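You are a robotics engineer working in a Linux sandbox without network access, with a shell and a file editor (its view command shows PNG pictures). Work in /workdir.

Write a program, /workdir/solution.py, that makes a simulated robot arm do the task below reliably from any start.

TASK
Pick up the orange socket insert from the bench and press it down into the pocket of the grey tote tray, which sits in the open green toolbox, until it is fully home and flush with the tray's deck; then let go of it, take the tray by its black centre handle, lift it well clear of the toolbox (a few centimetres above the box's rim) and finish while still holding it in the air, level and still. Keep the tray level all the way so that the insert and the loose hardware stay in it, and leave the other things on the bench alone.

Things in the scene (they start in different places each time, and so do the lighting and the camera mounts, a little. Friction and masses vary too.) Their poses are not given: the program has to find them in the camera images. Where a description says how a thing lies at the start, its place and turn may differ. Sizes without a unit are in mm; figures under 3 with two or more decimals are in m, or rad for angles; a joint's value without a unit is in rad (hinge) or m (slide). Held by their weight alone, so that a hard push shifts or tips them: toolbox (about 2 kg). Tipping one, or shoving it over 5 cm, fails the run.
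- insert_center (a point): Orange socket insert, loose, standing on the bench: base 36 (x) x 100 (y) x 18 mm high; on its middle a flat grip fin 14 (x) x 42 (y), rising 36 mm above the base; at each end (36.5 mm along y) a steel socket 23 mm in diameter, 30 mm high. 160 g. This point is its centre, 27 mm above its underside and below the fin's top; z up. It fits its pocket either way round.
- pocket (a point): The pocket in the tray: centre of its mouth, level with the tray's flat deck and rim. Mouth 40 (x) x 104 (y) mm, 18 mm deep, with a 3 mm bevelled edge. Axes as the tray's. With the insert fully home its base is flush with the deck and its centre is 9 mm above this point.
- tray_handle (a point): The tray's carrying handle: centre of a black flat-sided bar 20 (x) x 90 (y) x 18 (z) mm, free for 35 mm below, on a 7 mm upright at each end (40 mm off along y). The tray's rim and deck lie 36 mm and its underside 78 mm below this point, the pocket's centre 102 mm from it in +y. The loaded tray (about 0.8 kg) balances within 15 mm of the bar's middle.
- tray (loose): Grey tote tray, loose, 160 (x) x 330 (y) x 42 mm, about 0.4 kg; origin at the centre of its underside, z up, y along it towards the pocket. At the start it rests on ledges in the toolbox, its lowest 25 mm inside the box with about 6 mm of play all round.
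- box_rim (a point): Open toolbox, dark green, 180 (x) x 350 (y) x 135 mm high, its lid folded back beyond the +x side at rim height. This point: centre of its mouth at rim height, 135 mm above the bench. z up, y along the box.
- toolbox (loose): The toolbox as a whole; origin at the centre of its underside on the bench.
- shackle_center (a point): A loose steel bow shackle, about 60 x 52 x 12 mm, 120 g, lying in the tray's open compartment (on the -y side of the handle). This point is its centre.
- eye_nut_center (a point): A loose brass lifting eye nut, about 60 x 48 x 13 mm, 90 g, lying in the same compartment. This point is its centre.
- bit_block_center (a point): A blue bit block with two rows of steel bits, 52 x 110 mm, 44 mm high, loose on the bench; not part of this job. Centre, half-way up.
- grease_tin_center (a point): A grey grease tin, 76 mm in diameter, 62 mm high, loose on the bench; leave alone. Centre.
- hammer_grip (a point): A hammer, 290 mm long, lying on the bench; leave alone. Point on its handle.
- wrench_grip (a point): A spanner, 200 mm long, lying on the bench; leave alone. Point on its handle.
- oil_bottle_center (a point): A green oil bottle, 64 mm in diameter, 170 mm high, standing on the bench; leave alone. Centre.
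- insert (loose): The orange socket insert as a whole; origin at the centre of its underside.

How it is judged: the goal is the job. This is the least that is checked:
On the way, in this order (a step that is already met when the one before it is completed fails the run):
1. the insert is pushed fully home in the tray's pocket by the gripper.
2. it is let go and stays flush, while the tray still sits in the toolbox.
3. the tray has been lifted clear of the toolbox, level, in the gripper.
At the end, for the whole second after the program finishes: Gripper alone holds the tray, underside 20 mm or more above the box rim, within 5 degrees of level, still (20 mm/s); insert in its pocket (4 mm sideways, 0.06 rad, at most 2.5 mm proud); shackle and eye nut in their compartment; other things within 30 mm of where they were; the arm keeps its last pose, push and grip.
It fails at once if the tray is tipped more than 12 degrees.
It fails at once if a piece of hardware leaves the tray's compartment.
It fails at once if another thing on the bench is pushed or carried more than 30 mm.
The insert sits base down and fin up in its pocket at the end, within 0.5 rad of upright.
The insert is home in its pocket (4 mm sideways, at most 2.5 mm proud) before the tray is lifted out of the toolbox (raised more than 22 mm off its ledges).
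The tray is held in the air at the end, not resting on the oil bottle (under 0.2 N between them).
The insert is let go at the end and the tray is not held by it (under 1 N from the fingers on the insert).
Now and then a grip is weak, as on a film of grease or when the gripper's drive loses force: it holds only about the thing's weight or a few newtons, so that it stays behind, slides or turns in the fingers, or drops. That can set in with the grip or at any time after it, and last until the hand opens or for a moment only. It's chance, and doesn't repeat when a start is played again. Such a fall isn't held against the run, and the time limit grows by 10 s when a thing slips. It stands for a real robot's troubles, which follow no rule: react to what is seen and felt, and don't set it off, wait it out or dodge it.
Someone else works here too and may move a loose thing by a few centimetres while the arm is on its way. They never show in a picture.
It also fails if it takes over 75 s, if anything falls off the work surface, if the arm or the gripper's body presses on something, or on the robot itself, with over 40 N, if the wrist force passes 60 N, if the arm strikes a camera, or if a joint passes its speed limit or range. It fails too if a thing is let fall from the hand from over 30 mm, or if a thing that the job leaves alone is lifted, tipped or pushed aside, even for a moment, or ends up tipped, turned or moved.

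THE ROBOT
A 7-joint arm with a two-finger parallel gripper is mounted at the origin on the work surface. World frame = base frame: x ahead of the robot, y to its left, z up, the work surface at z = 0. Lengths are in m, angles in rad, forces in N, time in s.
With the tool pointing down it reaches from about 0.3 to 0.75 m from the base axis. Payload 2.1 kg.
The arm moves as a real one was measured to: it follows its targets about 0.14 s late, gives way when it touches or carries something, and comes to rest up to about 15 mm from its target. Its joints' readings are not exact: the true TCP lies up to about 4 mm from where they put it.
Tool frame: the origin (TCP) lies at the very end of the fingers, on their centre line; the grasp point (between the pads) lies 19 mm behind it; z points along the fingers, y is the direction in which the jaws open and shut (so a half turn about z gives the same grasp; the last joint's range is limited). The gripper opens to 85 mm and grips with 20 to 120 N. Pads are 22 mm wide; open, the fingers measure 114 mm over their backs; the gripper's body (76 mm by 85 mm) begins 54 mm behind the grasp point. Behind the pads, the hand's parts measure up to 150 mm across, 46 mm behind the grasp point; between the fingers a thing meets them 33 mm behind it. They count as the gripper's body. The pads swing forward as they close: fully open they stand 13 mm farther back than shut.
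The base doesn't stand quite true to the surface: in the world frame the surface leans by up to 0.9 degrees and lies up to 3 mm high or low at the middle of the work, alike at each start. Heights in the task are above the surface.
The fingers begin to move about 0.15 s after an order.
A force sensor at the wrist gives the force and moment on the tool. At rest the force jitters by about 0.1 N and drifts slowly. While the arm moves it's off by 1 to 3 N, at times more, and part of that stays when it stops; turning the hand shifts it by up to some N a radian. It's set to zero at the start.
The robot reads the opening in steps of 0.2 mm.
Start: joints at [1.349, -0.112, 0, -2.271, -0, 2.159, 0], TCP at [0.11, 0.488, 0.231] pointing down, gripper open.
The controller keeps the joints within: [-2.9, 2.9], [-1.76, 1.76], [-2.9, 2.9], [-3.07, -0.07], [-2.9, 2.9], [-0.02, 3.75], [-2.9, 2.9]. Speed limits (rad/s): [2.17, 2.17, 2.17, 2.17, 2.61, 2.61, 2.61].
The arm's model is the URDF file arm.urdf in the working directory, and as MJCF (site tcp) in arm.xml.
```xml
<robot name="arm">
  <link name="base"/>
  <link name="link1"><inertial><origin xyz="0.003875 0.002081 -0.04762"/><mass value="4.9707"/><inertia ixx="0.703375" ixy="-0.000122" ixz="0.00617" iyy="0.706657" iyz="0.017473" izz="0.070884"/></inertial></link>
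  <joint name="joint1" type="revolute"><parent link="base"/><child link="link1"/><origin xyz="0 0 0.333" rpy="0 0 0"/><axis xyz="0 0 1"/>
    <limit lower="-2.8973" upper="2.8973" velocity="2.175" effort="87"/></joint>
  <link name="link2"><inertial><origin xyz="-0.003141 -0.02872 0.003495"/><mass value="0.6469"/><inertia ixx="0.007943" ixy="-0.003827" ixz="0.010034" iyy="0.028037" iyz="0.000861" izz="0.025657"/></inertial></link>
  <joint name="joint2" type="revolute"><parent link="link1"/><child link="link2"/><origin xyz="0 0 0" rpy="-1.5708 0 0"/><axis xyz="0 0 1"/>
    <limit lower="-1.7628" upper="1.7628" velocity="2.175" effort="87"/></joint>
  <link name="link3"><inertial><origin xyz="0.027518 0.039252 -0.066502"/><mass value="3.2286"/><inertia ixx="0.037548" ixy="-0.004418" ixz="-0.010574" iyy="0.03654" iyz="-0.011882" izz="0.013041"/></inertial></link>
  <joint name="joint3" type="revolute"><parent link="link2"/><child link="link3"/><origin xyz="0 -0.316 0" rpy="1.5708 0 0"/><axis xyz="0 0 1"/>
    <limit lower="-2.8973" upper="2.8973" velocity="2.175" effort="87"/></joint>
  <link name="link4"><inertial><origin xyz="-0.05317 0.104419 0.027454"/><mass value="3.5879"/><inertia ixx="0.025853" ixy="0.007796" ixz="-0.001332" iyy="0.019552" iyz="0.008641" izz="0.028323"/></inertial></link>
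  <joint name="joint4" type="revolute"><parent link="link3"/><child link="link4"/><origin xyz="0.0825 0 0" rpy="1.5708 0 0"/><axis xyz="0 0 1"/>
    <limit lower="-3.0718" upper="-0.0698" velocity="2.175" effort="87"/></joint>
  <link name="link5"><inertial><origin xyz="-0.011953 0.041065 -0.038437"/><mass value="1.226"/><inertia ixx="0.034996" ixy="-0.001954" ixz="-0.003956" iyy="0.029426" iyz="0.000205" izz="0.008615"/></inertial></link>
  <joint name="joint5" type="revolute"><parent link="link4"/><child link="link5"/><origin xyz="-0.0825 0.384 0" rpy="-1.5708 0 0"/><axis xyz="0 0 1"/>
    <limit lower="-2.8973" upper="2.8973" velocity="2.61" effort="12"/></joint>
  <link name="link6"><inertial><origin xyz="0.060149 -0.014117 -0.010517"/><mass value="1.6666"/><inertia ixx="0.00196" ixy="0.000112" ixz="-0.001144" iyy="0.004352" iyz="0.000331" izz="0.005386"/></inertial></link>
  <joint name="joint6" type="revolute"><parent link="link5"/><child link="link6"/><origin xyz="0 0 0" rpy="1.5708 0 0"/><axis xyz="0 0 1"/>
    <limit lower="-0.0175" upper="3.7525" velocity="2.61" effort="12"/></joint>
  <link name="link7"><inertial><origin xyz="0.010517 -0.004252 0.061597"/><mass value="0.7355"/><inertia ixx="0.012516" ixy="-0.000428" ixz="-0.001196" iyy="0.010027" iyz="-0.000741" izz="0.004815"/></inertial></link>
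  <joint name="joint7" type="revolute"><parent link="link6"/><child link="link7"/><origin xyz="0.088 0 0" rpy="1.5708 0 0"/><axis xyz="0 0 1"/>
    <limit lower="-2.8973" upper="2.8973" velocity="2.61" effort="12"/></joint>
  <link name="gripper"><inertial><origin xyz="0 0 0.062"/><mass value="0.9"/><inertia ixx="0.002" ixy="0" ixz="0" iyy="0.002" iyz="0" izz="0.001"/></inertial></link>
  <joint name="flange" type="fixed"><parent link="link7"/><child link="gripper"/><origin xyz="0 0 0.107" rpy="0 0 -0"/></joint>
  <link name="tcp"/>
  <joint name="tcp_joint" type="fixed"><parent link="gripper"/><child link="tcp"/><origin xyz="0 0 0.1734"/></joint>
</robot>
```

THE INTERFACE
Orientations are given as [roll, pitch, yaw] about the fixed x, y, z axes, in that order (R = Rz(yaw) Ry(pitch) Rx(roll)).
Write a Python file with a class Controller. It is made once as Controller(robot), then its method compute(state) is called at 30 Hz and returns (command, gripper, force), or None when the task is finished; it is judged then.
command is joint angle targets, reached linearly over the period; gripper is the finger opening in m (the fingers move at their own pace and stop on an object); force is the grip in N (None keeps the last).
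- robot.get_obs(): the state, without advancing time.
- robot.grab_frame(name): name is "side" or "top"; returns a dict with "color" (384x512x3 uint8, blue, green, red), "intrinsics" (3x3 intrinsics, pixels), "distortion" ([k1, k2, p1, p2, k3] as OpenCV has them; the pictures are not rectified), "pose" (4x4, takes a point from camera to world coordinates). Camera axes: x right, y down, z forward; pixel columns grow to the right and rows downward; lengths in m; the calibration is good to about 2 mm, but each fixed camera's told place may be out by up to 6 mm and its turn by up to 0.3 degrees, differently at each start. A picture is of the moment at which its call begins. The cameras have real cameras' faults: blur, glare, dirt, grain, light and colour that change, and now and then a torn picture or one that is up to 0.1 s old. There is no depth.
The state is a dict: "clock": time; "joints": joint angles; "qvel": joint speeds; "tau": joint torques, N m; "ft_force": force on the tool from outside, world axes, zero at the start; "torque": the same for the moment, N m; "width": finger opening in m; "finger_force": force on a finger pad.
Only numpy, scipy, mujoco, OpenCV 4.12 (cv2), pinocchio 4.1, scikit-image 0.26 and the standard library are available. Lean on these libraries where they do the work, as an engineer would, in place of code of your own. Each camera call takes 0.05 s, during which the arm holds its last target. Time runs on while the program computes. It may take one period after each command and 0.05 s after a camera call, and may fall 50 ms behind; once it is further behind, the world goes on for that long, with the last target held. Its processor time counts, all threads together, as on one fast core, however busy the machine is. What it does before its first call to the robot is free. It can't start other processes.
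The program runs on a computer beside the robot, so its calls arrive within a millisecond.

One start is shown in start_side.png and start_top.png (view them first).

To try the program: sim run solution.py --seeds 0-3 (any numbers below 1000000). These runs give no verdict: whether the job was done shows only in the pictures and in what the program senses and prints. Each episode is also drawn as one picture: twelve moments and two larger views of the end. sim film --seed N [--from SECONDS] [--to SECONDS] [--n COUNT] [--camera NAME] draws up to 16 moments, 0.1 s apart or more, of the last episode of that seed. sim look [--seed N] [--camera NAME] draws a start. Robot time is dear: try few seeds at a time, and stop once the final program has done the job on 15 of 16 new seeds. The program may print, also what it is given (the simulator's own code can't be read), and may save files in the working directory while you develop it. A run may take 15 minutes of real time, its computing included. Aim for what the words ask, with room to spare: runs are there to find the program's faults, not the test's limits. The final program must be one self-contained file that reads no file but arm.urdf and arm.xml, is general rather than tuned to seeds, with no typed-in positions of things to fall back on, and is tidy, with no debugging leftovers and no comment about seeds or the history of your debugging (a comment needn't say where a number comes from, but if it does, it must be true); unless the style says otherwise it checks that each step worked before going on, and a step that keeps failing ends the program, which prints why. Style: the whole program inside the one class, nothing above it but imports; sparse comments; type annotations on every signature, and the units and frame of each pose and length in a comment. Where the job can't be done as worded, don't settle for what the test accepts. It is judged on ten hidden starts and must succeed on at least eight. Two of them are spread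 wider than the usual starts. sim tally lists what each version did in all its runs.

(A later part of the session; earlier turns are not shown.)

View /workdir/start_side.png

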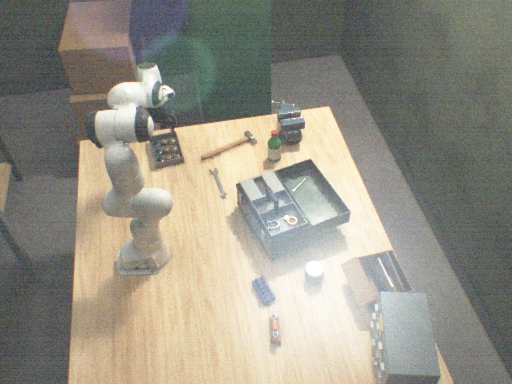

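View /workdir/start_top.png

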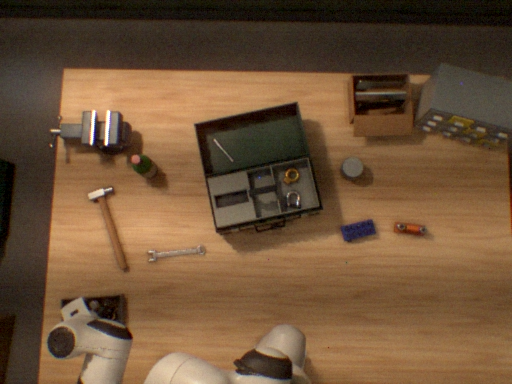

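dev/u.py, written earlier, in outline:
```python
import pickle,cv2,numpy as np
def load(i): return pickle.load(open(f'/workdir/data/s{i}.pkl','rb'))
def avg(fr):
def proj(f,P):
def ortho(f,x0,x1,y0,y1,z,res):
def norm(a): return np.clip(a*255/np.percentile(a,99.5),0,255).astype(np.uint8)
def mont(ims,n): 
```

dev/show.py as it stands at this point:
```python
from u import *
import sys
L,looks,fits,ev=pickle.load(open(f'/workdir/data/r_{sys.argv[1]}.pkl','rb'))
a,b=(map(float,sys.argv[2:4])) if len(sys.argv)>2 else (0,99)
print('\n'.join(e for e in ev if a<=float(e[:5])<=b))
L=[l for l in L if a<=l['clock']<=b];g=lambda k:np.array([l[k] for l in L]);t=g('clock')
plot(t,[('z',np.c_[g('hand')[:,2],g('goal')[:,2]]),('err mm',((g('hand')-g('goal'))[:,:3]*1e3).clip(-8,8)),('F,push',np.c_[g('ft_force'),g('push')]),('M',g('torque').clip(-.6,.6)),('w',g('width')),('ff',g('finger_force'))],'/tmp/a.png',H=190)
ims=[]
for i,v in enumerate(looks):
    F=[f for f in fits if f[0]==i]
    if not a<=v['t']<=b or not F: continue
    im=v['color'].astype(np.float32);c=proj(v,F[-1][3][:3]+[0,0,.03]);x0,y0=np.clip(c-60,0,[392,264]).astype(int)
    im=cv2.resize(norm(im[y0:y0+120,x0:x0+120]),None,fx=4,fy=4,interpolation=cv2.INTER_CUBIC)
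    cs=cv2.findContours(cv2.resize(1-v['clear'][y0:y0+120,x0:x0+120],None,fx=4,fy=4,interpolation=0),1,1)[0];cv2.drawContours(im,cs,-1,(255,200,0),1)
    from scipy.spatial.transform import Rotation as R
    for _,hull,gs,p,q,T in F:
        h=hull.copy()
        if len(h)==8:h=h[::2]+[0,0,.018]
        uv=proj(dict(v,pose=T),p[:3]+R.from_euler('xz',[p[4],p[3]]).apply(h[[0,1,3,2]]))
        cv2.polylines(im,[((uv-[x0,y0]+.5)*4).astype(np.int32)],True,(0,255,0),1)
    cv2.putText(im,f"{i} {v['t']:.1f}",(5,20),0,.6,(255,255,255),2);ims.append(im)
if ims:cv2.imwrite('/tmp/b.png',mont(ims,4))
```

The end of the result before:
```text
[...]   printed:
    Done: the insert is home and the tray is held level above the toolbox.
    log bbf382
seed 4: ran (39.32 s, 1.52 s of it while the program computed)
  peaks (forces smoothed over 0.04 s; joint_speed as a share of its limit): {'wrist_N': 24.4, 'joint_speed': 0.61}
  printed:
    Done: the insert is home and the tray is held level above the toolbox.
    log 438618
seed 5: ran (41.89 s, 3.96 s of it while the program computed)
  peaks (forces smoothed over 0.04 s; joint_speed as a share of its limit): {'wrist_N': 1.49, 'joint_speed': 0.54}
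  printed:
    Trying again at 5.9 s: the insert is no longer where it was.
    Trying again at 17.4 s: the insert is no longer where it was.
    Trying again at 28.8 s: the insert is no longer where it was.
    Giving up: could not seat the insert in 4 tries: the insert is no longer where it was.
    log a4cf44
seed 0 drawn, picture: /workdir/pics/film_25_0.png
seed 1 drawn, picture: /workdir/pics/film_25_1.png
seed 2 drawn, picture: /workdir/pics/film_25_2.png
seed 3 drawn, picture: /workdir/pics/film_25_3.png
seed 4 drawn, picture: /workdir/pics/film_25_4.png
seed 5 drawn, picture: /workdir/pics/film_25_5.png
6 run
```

```bash
cd /workdir/dev; cat > summ.py <<'E'
from u import *
import sys
for h in sys.argv[1:]:
    L,looks,fits,ev=pickle.load(open(f'/workdir/data/r_{h}.pkl','rb'))
    print('==',h)
    last={}
    for e in ev:
        if ' fit ' in e:
            k=tuple(e.split()[2:5])
            if k not in last or e[-4:]>last[k][-4:]: last[k]=e
    for e in ev:
        if (' fit ' in e and e is last[tuple(e.split()[2:5])]) or 'lower' in e or ('settle' in e and 'load [0. 0. 0.' not in e): print(e)
    ff=np.array([(l['clock'],l['finger_force'],l['width']) for l in L]);j=np.where(np.abs(np.diff(ff[:,1]))>15)[0];print('ff',[(float(round(ff[i+1,0],1)),round(ff[i+1,1])) for i in j])
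E
python summ.py 53a06f cda8c1 2d3edb bbf382 438618;python show.py a4cf44 0 8
```

View /tmp/b.png

```text
== 53a06f
  0.0 fit 0 top tray [ 582.6  180.2  110.  -252.7    0. ] moved [-1.4 -1.8  0.   8.9  0. ] q=0.42
  0.0 fit 1 side tray [ 573.3  182.5  110.  -244.2    0. ] moved [0.7 0.3 0.  8.5 0. ] q=0.47
  0.0 fit 0 top insert [ 607.9 -298.2    0.  -185.2    0. ] moved [ 3.9 -0.2  0.  25.6  0. ] q=0.66
  0.0 fit 1 side insert [ 607.9 -302.9    0.  -175.8    0. ] moved [-0.3 -4.2  0.  10.3  0. ] q=0.61
  6.0 fit 2 side insert [ 607.9 -302.9    0.  -176.3    0. ] moved [ 2.2 10.1  0.  -2.7  0. ] q=0.64
  8.4 lower [0.028 0.04  4.   ] False [ 607.6 -299.9   27.5 -181.     0. ] [ 0.07 -0.49  0.12 -0.02 -0.04 -0.  ] push 0.0
 11.0 settle [ 608.4 -300.2   38.8 -181.1    0. ] err [ 0.4 -0.2 -0.6 -0. ] [ -1.96 -11.52  -1.98  -0.22   0.12  -0.11] load [ 0.039 -0.094 -1.89   0.008  0.009 -0.001] w 0.012862 61.5
 15.4 fit 3 side tray [ 578.6  181.   110.  -243.3    0. ] moved [-1.8  2.1  0.   6.9  0. ] q=0.37
 17.8 lower [0.162 0.025 4.   ] True [ 556.8  291.7  184.1 -244.4    0. ] [-1.6  -1.1   6.49 -0.34  0.62  0.  ] push 0.0
 17.9 fit 4 side tray [ 578.3  180.1  110.  -239.7    0. ] moved [1.8 5.2 0.  3.7 0. ] q=0.26
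 17.9 fit 4 side insert [ 557.5  297.4  152.  -228.3    0. ] moved [-0.6  0.8  0.  16.1  0. ] q=0.63
 21.7 lower [0.144 0.02  8.   ] True [ 600.7  273.1  182.8 -236.8    0. ] [ 0.15  0.82  8.68 -0.19  0.08 -0.  ] push -8.3
 25.2 lower [0.144 0.02  8.   ] True [ 603.4  278.5  165.5 -239.3    0. ] [ 0.05  0.09  8.46 -0.05  0.12 -0.01] push -7.5
 25.7 lower [ 0.144  0.02  22.   ] True [ 603.2  278.4  164.9 -239.4    0. ] [-0.44 -0.61 23.82 -0.18  0.46  0.02] push -19.2
 28.3 fit 5 side tray [ 579.3  181.   110.  -243.     0. ] moved [-1.8 -0.9  0.  -3.3  0. ] q=0.41
 28.3 fit 5 side insert [ 603.1  280.8  134.  -235.9    0. ] moved [-0.7  0.8  0.   7.1  0. ] q=0.59
 30.6 fit 6 side tray [ 579.4  180.3  110.  -246.4    0. ] moved [ 0.1 -0.7  0.  -3.4  0. ] q=0.40
 33.7 lower [0.166 0.04  4.   ] False [ 579.3  180.   166.9 -245.9    0. ] [-0.1   0.12 -0.11  0.01 -0.01  0.  ] push 0.0
 36.6 settle [ 579.5  180.   178.5 -245.9    0. ] err [-0.1 -0.   0.7  0. ] [ -2.32 -11.37  -7.94  -0.24   0.13  -0.11] load [-0.04  -0.017 -8.056 -0.009  0.013  0.004] w 0.01853 108.1
 36.6 fit 7 side tray [ 578.9  180.3  123.6 -247.2    4.3] moved [-0.3  0.   0.8 -0.8  4.3] q=0.30
 38.5 settle [ 579.8  180.1  240.4 -245.9    0. ] err [ 0.2  0.1 -0.4  0. ] [ -2.33 -11.85  -7.67  -0.38   0.15  -0.11] load [-0.05  -0.498 -7.785 -0.152  0.031  0.008] w 0.01853 108.1
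 38.5 fit 8 side tray [ 578.9  180.3  184.6 -246.8   -2.9] moved [-0.6  0.   0.  -0.4 -2.9] q=0.29
 39.0 fit 9 side tray [ 578.9  180.4  184.6 -246.6   -4.8] moved [-0.6  0.   0.  -0.2 -4.8] q=0.31
ff [(9.0, 62), (26.3, 1), (34.4, 107)]
== cda8c1
  0.0 fit 0 top tray [476.5  64.  110.  266.9   0. ] moved [ -3.5  -2.    0.  -31.5   0. ] q=0.50
  0.0 fit 1 side tray [481.   47.5 110.  262.6   0. ] moved [-1.5  1.5  0.  -4.3  0. ] q=0.49
  0.0 fit 0 top insert [ 489.6 -329.9    0.  -104.6    0. ] moved [ 1.6 -3.9  0.  26.2  0. ] q=0.69
  0.0 fit 1 side insert [ 488.9 -332.4    0.  -104.7    0. ] moved [-0.7 -2.5  0.  -0.   0. ] q=0.70
  6.0 fit 2 side insert [ 488.4 -333.7    0.  -101.3    0. ] moved [1.5 8.7 0.  4.1 0. ] q=0.66
  8.3 lower [0.028 0.04  4.   ] False [ 488.9 -330.6   28.9 -105.     0. ] [-0.32  0.07  0.12  0.01 -0.01  0.01] push 0.0
 10.8 settle [ 489.6 -330.9   39.  -104.9    0. ] err [ 0.3 -0.2 -0.7  0. ] [-5.01  6.06 -1.73  0.22  0.08 -0.12] load [ 0.084  0.165 -1.714  0.019  0.     0.008] w 0.012862 60.2
 14.4 fit 3 side tray [478.8  58.8 110.  262.5   0. ] moved [-1.8  5.8  0.  -3.6  0. ] q=0.38
 16.7 lower [0.162 0.025 4.   ] True [406.1 144.8 183.7 263.1   0. ] [-0.39 -1.08  4.4  -0.28  0.11 -0.01] push 0.0
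 16.9 fit 4 side tray [478.8  57.9 110.  261.9   0. ] moved [ 0.1 -0.8  0.  -0.6  0. ] q=0.30
 16.9 fit 4 side insert [406.4 147.5 152.  284.8   0. ] moved [-0.2  2.6  0.  21.9  0. ] q=0.69
 21.3 lower [0.144 0.02  8.   ] True [451.4 154.  165.3 262.5   0. ] [-1.72  0.5   8.11  0.19  0.67  0.06] push -5.0
 22.0 lower [ 0.144  0.02  22.   ] True [451.1 153.9 165.  262.5   0. ] [-1.52  0.46 22.14  0.15  0.72  0.06] push -20.8
 25.6 fit 5 side tray [478.1  58.3 110.  263.6   0. ] moved [-2.6  2.5  0.   1.7  0. ] q=0.45
 25.6 fit 5 side insert [451.1 154.  134.  255.6   0. ] moved [-0.4 -2.8  0.  -8.   0. ] q=0.76
 27.2 fit 6 side tray [478.   58.1 110.  265.9   0. ] moved [-2.1  9.8  0.   2.3  0. ] q=0.43
 30.3 lower [0.166 0.04  4.   ] False [477.9  58.1 166.9 265.8   0. ] [-0.16  0.03  0.33  0.    0.   -0.  ] push 0.0
 33.0 settle [478.2  58.1 178.6 266.6   0. ] err [-0.1 -0.   0.7  0. ] [-5.99  4.93 -7.87  0.25  0.13 -0.1 ] load [-0.238  0.062 -7.858  0.07   0.029 -0.005] w 0.01853 107.7
 33.0 fit 7 side tray [476.8  58.  122.3 265.2   1. ] moved [-1.   0.  -0.5 -1.1  1. ] q=0.37
 34.9 settle [478.4  58.1 240.5 266.6   0. ] err [ 0.1  0.  -0.3  0. ] [-5.96  4.82 -8.    0.25  0.11 -0.1 ] load [-0.208 -0.047 -7.988  0.074  0.011 -0.007] w 0.01853 107.7
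 34.9 fit 8 side tray [478.2  58.  184.9 261.6  -2.7] moved [ 0.2  0.   0.3 -4.7 -2.7] q=0.38
 35.5 fit 9 side tray [478.2  58.1 184.9 263.   -1.5] moved [ 0.1  0.   0.3 -3.2 -1.5] q=0.37
ff [(9.0, 60), (22.6, 1), (30.9, 107)]
== 2d3edb
  0.0 fit 0 top tray [ 582.4  139.   110.  -275.5    0. ] moved [ -1.6   1.    0.  -13.9   0. ] q=0.44
  0.0 fit 1 side tray [ 582.2  148.6  110.  -274.     0. ] moved [-2.1 -0.4  0.   1.5  0. ] q=0.42
  0.0 fit 0 top insert [ 451.9 -391.     0.   -24.7    0. ] moved [ 0.1  0.   0.  26.1  0. ] q=0.66
  0.0 fit 1 side insert [ 453.6 -394.6    0.   -49.7    0. ] moved [  1.7  -3.7   0.  -25.    0. ] q=0.63
  6.0 fit 2 side insert [ 470.  -404.     0.   -35.2    0. ] moved [  2.3   8.8   0.  -42.9   0. ] q=0.61
  8.1 fit 3 side insert [ 470.  -404.1    0.   -40.1    0. ] moved [ 1.9  4.9  0.  -4.9  0. ] q=0.61
 10.3 lower [0.028 0.04  4.   ] False [ 468.7 -400.9   27.8  -19.1    0. ] [ 0.17 -0.49 -0.19 -0.02 -0.02 -0.01] push 0.0
 12.8 settle [ 468.6 -402.6   39.5  -20.5    0. ] err [-0.1 -0.6 -0.5 -0.6] [-2.52  0.87 -1.29  0.17  0.04 -0.01] load [-0.008  0.028 -1.305  0.013  0.012 -0.004] w 0.012862 61.5
 16.6 fit 4 side tray [ 582.2  141.8  110.  -274.1    0. ] moved [1.8 1.9 0.  0.9 0. ] q=0.35
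 19.0 lower [0.162 0.025 4.   ] True [ 563.8  253.5  184.1 -274.7    0. ] [-1.01 -0.38  6.4  -0.42  0.58 -0.01] push 0.0
 19.2 fit 5 side tray [ 582.1  141.6  110.  -274.2    0. ] moved [ 1.8  5.7  0.  -0.3  0. ] q=0.32
 19.2 fit 5 side insert [ 572.6  259.7  152.  -288.2    0. ] moved [  8.5   6.1   0.  -13.5   0. ] q=0.65
 23.6 lower [0.144 0.02  8.   ] True [ 601.   233.9  165.4 -273.3    0. ] [-0.7   0.61 10.14 -0.12  0.45 -0.01] push -5.0
 24.3 lower [ 0.144  0.02  22.   ] True [ 600.8  233.8  165.  -273.3    0. ] [-0.63  0.37 22.29 -0.17  0.56 -0.03] push -20.0
 27.5 fit 6 side tray [ 576.3  143.8  110.  -274.9    0. ] moved [ 0.3  0.4  0.  -0.7  0. ] q=0.38
 27.5 fit 6 side insert [ 602.9  240.5  134.  -266.8    0. ] moved [-1.1 -1.5  0.   8.1  0. ] q=0.56
 29.7 fit 7 side tray [ 576.   143.6  110.  -274.7    0. ] moved [-6.3  9.8  0.  60.2  0. ] q=0.39
 32.7 lower [0.166 0.04  4.   ] False [ 576.   143.6  166.9 -274.9    0. ] [-0.18 -0.02  0.05 -0.   -0.   -0.01] push 0.0
 35.6 settle [ 576.2  143.5  178.5 -274.5    0. ] err [-0.1 -0.1  0.8 -0. ] [-2.73  1.15 -7.45  0.14  0.01 -0.01] load [-0.181 -0.117 -7.443 -0.011  0.005 -0.002] w 0.01853 108.2
 35.6 fit 8 side tray [ 575.9  143.6  121.9 -271.6   -5.7] moved [-0.1  0.  -0.9  3.  -5.7] q=0.33
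 37.5 settle [ 576.4  143.5  240.3 -274.5    0. ] err [ 0.2  0.  -0.4  0. ] [-2.6   1.35 -7.52  0.14  0.01 -0.01] load [-0.051  0.088 -7.519 -0.014  0.007 -0.003] w 0.01853 108.2
 37.5 fit 9 side tray [ 575.   143.7  184.3 -270.7   -2.9] moved [-1.3  0.  -0.3  3.9 -2.9] q=0.32
 38.0 fit 10 side tray [ 575.1  143.7  184.2 -271.6   -3.4] moved [-1.2  0.  -0.4  3.1 -3.4] q=0.31
ff [(10.9, 61), (24.9, 2), (33.4, 107)]
== bbf382
  0.0 fit 0 top tray [566.4  20.2 110.   43.9   0. ] moved [ -1.6   2.2   0.  -14.6   0. ] q=0.47
  0.0 fit 1 side tray [568.   15.4 110.   39.3   0. ] moved [-0.4  1.2  0.  -4.6  0. ] q=0.46
  0.0 fit 0 top insert [ 566.5 -252.5    0.  -447.1    0. ] moved [ 2.5 -2.5  0.   3.7  0. ] q=0.64
  0.0 fit 1 side insert [ 566.6 -252.5    0.  -441.2    0. ] moved [-0.1  0.   0.   7.8  0. ] q=0.61
  5.9 fit 2 side insert [ 550.9 -236.8    0.  -415.7    0. ] moved [ 2.3  5.8  0.  25.5  0. ] q=0.53
  7.9 fit 3 side insert [ 551.  -237.     0.  -414.3    0. ] moved [1.7 5.3 0.  6.4 0. ] q=0.52
 10.1 lower [0.028 0.04  4.   ] False [ 551.  -236.2   27.7 2715.8    0. ] [ 0.19  0.47 -0.45 -0.02 -0.04  0.  ] push 0.0
 12.5 settle [ 551.7 -236.6   39.1 2716.3    0. ] err [ 0.4 -0.2 -0.7  0. ] [ 0.1  -0.22 -1.99 -0.01  0.04 -0.  ] load [-0.047  0.05  -1.861 -0.014  0.016  0.001] w 0.012862 60.3
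 16.7 fit 4 side tray [567.1  18.8 110.   37.6   0. ] moved [ 2.   2.   0.  -4.9  0. ] q=0.39
 19.6 lower [0.162 0.025 4.   ] True [ 515.7  119.   182.6 3179.4    0. ] [-0.87 -0.3   5.14  0.19  0.43  0.05] push 0.0
 19.8 fit 5 side tray [567.   18.7 110.   37.7   0. ] moved [1.9 5.9 0.  0.1 0. ] q=0.28
 19.8 fit 5 side insert [ 517.3  126.3  152.  3198.4    0. ] moved [ 1.5  2.2  0.  18.9  0. ] q=0.59
 24.4 lower [0.143 0.02  8.   ] True [ 561.8  113.9  164.  3179.6    0. ] [-0.32 -1.4   8.4  -0.15  0.23  0.05] push -7.5
 24.9 lower [ 0.143  0.02  22.   ] True [ 561.5  113.8  163.5 3179.5    0. ] [-0.57 -1.58 22.89 -0.19  0.46  0.04] push -20.8
 27.6 fit 6 side tray [565.3  18.8 110.   38.1   0. ] moved [1.9 2.1 0.  0.8 0. ] q=0.40
 27.6 fit 6 side insert [ 563.4  117.7  134.  3191.     0. ] moved [ 1.9 -3.1  0.  11.3  0. ] q=0.66
 29.3 fit 7 side tray [565.4  19.3 110.   37.2   0. ] moved [ 2.1 18.4  0.  -0.9  0. ] q=0.36
 32.4 lower [0.166 0.04  4.   ] False [ 565.3   19.3  166.9 3178.8    0. ] [-0.21 -0.27 -0.02 -0.   -0.    0.01] push 0.0
 35.3 settle [ 565.5   19.3  178.4 3179.2    0. ] err [ 0.3  0.   0.7 -0. ] [-0.27  0.27 -8.46  0.03 -0.01  0.01] load [-0.07   0.054 -8.446  0.016  0.003  0.015] w 0.018312000000000002 109.0
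 35.3 fit 8 side tray [566.6  19.3 118.9  28.6 -10.5] moved [  0.9   0.   -3.8  -8.6 -10.5] q=0.32
 37.2 settle [ 565.3   19.3  240.3 3179.2    0. ] err [ 0.1  0.  -0.4  0. ] [-0.26  0.23 -8.36  0.02 -0.01 -0.  ] load [-0.064  0.015 -8.35   0.005 -0.003 -0.002] w 0.018312000000000002 109.0
 37.2 fit 9 side tray [566.2  19.3 181.   27.4 -11.8] moved [  0.7   0.   -3.7  -9.7 -11.8] q=0.32
 37.8 fit 10 side tray [566.2  19.3 180.9  27.  -12. ] moved [  0.7   0.   -3.7 -10.1 -12. ] q=0.32
ff [(10.7, 60), (25.6, 2), (33.1, 107), (34.0, 109)]
== 438618
  0.0 fit 0 top tray [ 536.6   74.1  110.  -264.6    0. ] moved [ 0.6  0.1  0.  -3.   0. ] q=0.39
  0.0 fit 1 side tray [ 534.5   78.   110.  -257.4    0. ] moved [-0.1  1.9  0.   7.2  0. ] q=0.41
  0.0 fit 0 top insert [ 472.9 -356.1    0.  -125.7    0. ] moved [ 0.9 -2.1  0.   5.1  0. ] q=0.67
  0.0 fit 1 side insert [ 476.1 -359.1    0.  -107.6    0. ] moved [ 3.2 -3.   0.  18.1  0. ] q=0.64
  5.9 fit 2 side insert [ 476.1 -360.1    0.  -101.6    0. ] moved [1.4 8.1 0.  6.  0. ] q=0.63
  8.4 lower [0.028 0.04  4.   ] False [ 473.9 -356.9   27.6 -118.5    0. ] [ 0.11  0.35 -0.27 -0.02 -0.03 -0.  ] push 0.0
 10.7 settle [ 474.7 -357.1   39.2 -118.2    0. ] err [ 0.2 -0.1 -0.7  0.1] [ 4.47  3.44 -1.4   0.28 -0.09 -0.06] load [-0.166 -0.023 -1.503  0.009  0.01   0.002] w 0.012862 60.5
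 15.3 fit 3 side tray [ 535.5   75.5  110.  -257.9    0. ] moved [-0.1  0.3  0.   4.5  0. ] q=0.35
 17.9 lower [0.162 0.025 4.   ] True [ 515.4  186.6  183.3 -258.8    0. ] [-1.34 -0.65  6.8  -0.32  0.55 -0.02] push 0.0
 18.0 fit 4 side tray [ 535.2   74.7  110.  -256.1    0. ] moved [-0.3 -0.8  0.   1.8  0. ] q=0.32
 18.0 fit 4 side insert [ 511.2  192.1  152.  -282.6    0. ] moved [ -3.1  10.3   0.  -23.9   0. ] q=0.65
 21.8 lower [0.143 0.02  8.   ] True [ 564.4  167.7  182.2 -253.9    0. ] [ 0.08  0.66  8.11 -0.17  0.11 -0.02] push -7.5
 25.3 lower [0.143 0.02  8.   ] True [ 566.9  173.   164.7 -255.8    0. ] [-0.09  0.69  8.3   0.    0.23 -0.02] push -7.5
 25.8 lower [ 0.143  0.02  22.   ] True [ 566.7  172.9  164.1 -255.9    0. ] [-0.53 -0.34 25.84 -0.2   0.59 -0.  ] push -20.8
 28.4 fit 5 side tray [ 540.7   74.4  110.  -255.9    0. ] moved [ 2.1 11.1  0.   0.2  0. ] q=0.38
 28.4 fit 5 side insert [ 566.1  173.3  134.  -262.     0. ] moved [-0.5  0.2  0.  -5.8  0. ] q=0.70
 30.2 fit 6 side tray [ 540.9   73.5  110.  -254.5    0. ] moved [ 0.2 -0.9  0.   1.6  0. ] q=0.32
 32.4 lower [0.166 0.04  4.   ] False [ 541.    73.3  166.5 -255.1    0. ] [ 0.01  0.07 -0.29  0.01 -0.01 -0.  ] push 0.0
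 35.3 settle [ 541.1   73.3  178.4 -255.1    0. ] err [-0.1 -0.   0.8  0. ] [ 4.7   3.16 -7.88  0.29 -0.11 -0.06] load [-0.135  0.087 -8.031  0.031 -0.    -0.001] w 0.01853 108.1
 35.3 fit 7 side tray [ 540.7   73.5  123.8 -256.8    9.7] moved [-0.1  0.   1.  -2.3  9.7] q=0.33
 37.2 settle [ 541.4   73.3  240.3 -255.1    0. ] err [ 0.2  0.  -0.4 -0. ] [ 4.75  3.22 -7.97  0.29 -0.11 -0.07] load [-0.083  0.15  -8.125  0.03   0.004 -0.004] w 0.01853 108.1
 37.2 fit 8 side tray [ 540.7   73.5  186.3 -245.6   17.1] moved [-0.4  0.   1.7  9.  17.1] q=0.30
 37.8 fit 9 side tray [ 540.7   73.5  186.2 -245.3   16.9] moved [-0.4  0.   1.6  9.2 16.9] q=0.30
ff [(9.0, 61), (26.5, 2), (33.1, 107)]
  0.0 fit 0 top tray [ 518.8  206.1  110.  -298.3    0. ] moved [ -1.2   0.1   0.  -36.7   0. ] q=0.44
  0.0 fit 0 top tray [ 577.5  400.7  110.  2851.8    0. ] moved [ 1.5  2.7  0.  -6.6  0. ] q=0.24
  0.0 fit 0 top tray [ 609.5  212.5  110.  1255.6    0. ] moved [ 1.5  2.5  0.  -2.8  0. ] q=0.08
  0.0 fit 0 top tray [ 601.7  -46.   110.  2524.8    0. ] moved [  1.7   4.    0.  -13.6   0. ] q=0.08
  0.0 fit 1 side tray [ 518.5  214.6  110.  -291.7    0. ] moved [-2.3 -1.5  0.   6.6  0. ] q=0.41
  0.0 fit 1 side tray [ 518.4  214.5  110.  -291.4    0. ] moved [-0.4  8.5  0.   7.   0. ] q=0.40
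  0.0 fit 0 top insert [ 573.  -130.3    0.  -436.8    0. ] moved [ 1.  -0.3  0.  14.   0. ] q=0.64
  0.0 fit 0 top insert [ 573.1 -130.4    0.  -433.5    0. ] moved [ 3.3  4.1  0.  17.3  0. ] q=0.64
  0.0 fit 0 top insert [ 573.2 -130.2    0.  -433.5    0. ] moved [-1.  -4.7  0.  17.3  0. ] q=0.64
  0.0 fit 1 side insert [ 575.8 -134.1    0.  -402.4    0. ] moved [ 2.8 -3.8  0.  34.4  0. ] q=0.49
  0.0 fit 1 side insert [ 575.7 -134.1    0.  -400.9    0. ] moved [ 4.8  0.7  0.  35.8  0. ] q=0.49
  0.0 fit 1 side insert [ 575.9 -133.9    0.  -398.3    0. ] moved [ 0.7 -8.2  0.  38.5  0. ] q=0.49
  5.9 settle [ 574.3 -131.8  105.6 2720.2    0. ] err [ 0.  -0.4  0.6 -0. ] [ 0.6  -0.05  0.03  0.   -0.01  0.01] load [0. 0. 0. 0. 0. 0.] w 0.045998000000000004 0.0
  5.9 fit 2 side insert [ 572.4 -147.5    0.  -458.     0. ] moved [ -1.5   4.4   0.  -59.7   0. ] q=0.33
  5.9 fit 2 side insert [ 572.4 -147.5    0.  -454.6    0. ] moved [  0.5   9.    0.  -56.3   0. ] q=0.33
  5.9 fit 2 side insert [ 573.2 -143.7    0.  -453.1    0. ] moved [ -2.6   3.6   0.  -54.8   0. ] q=0.33
```

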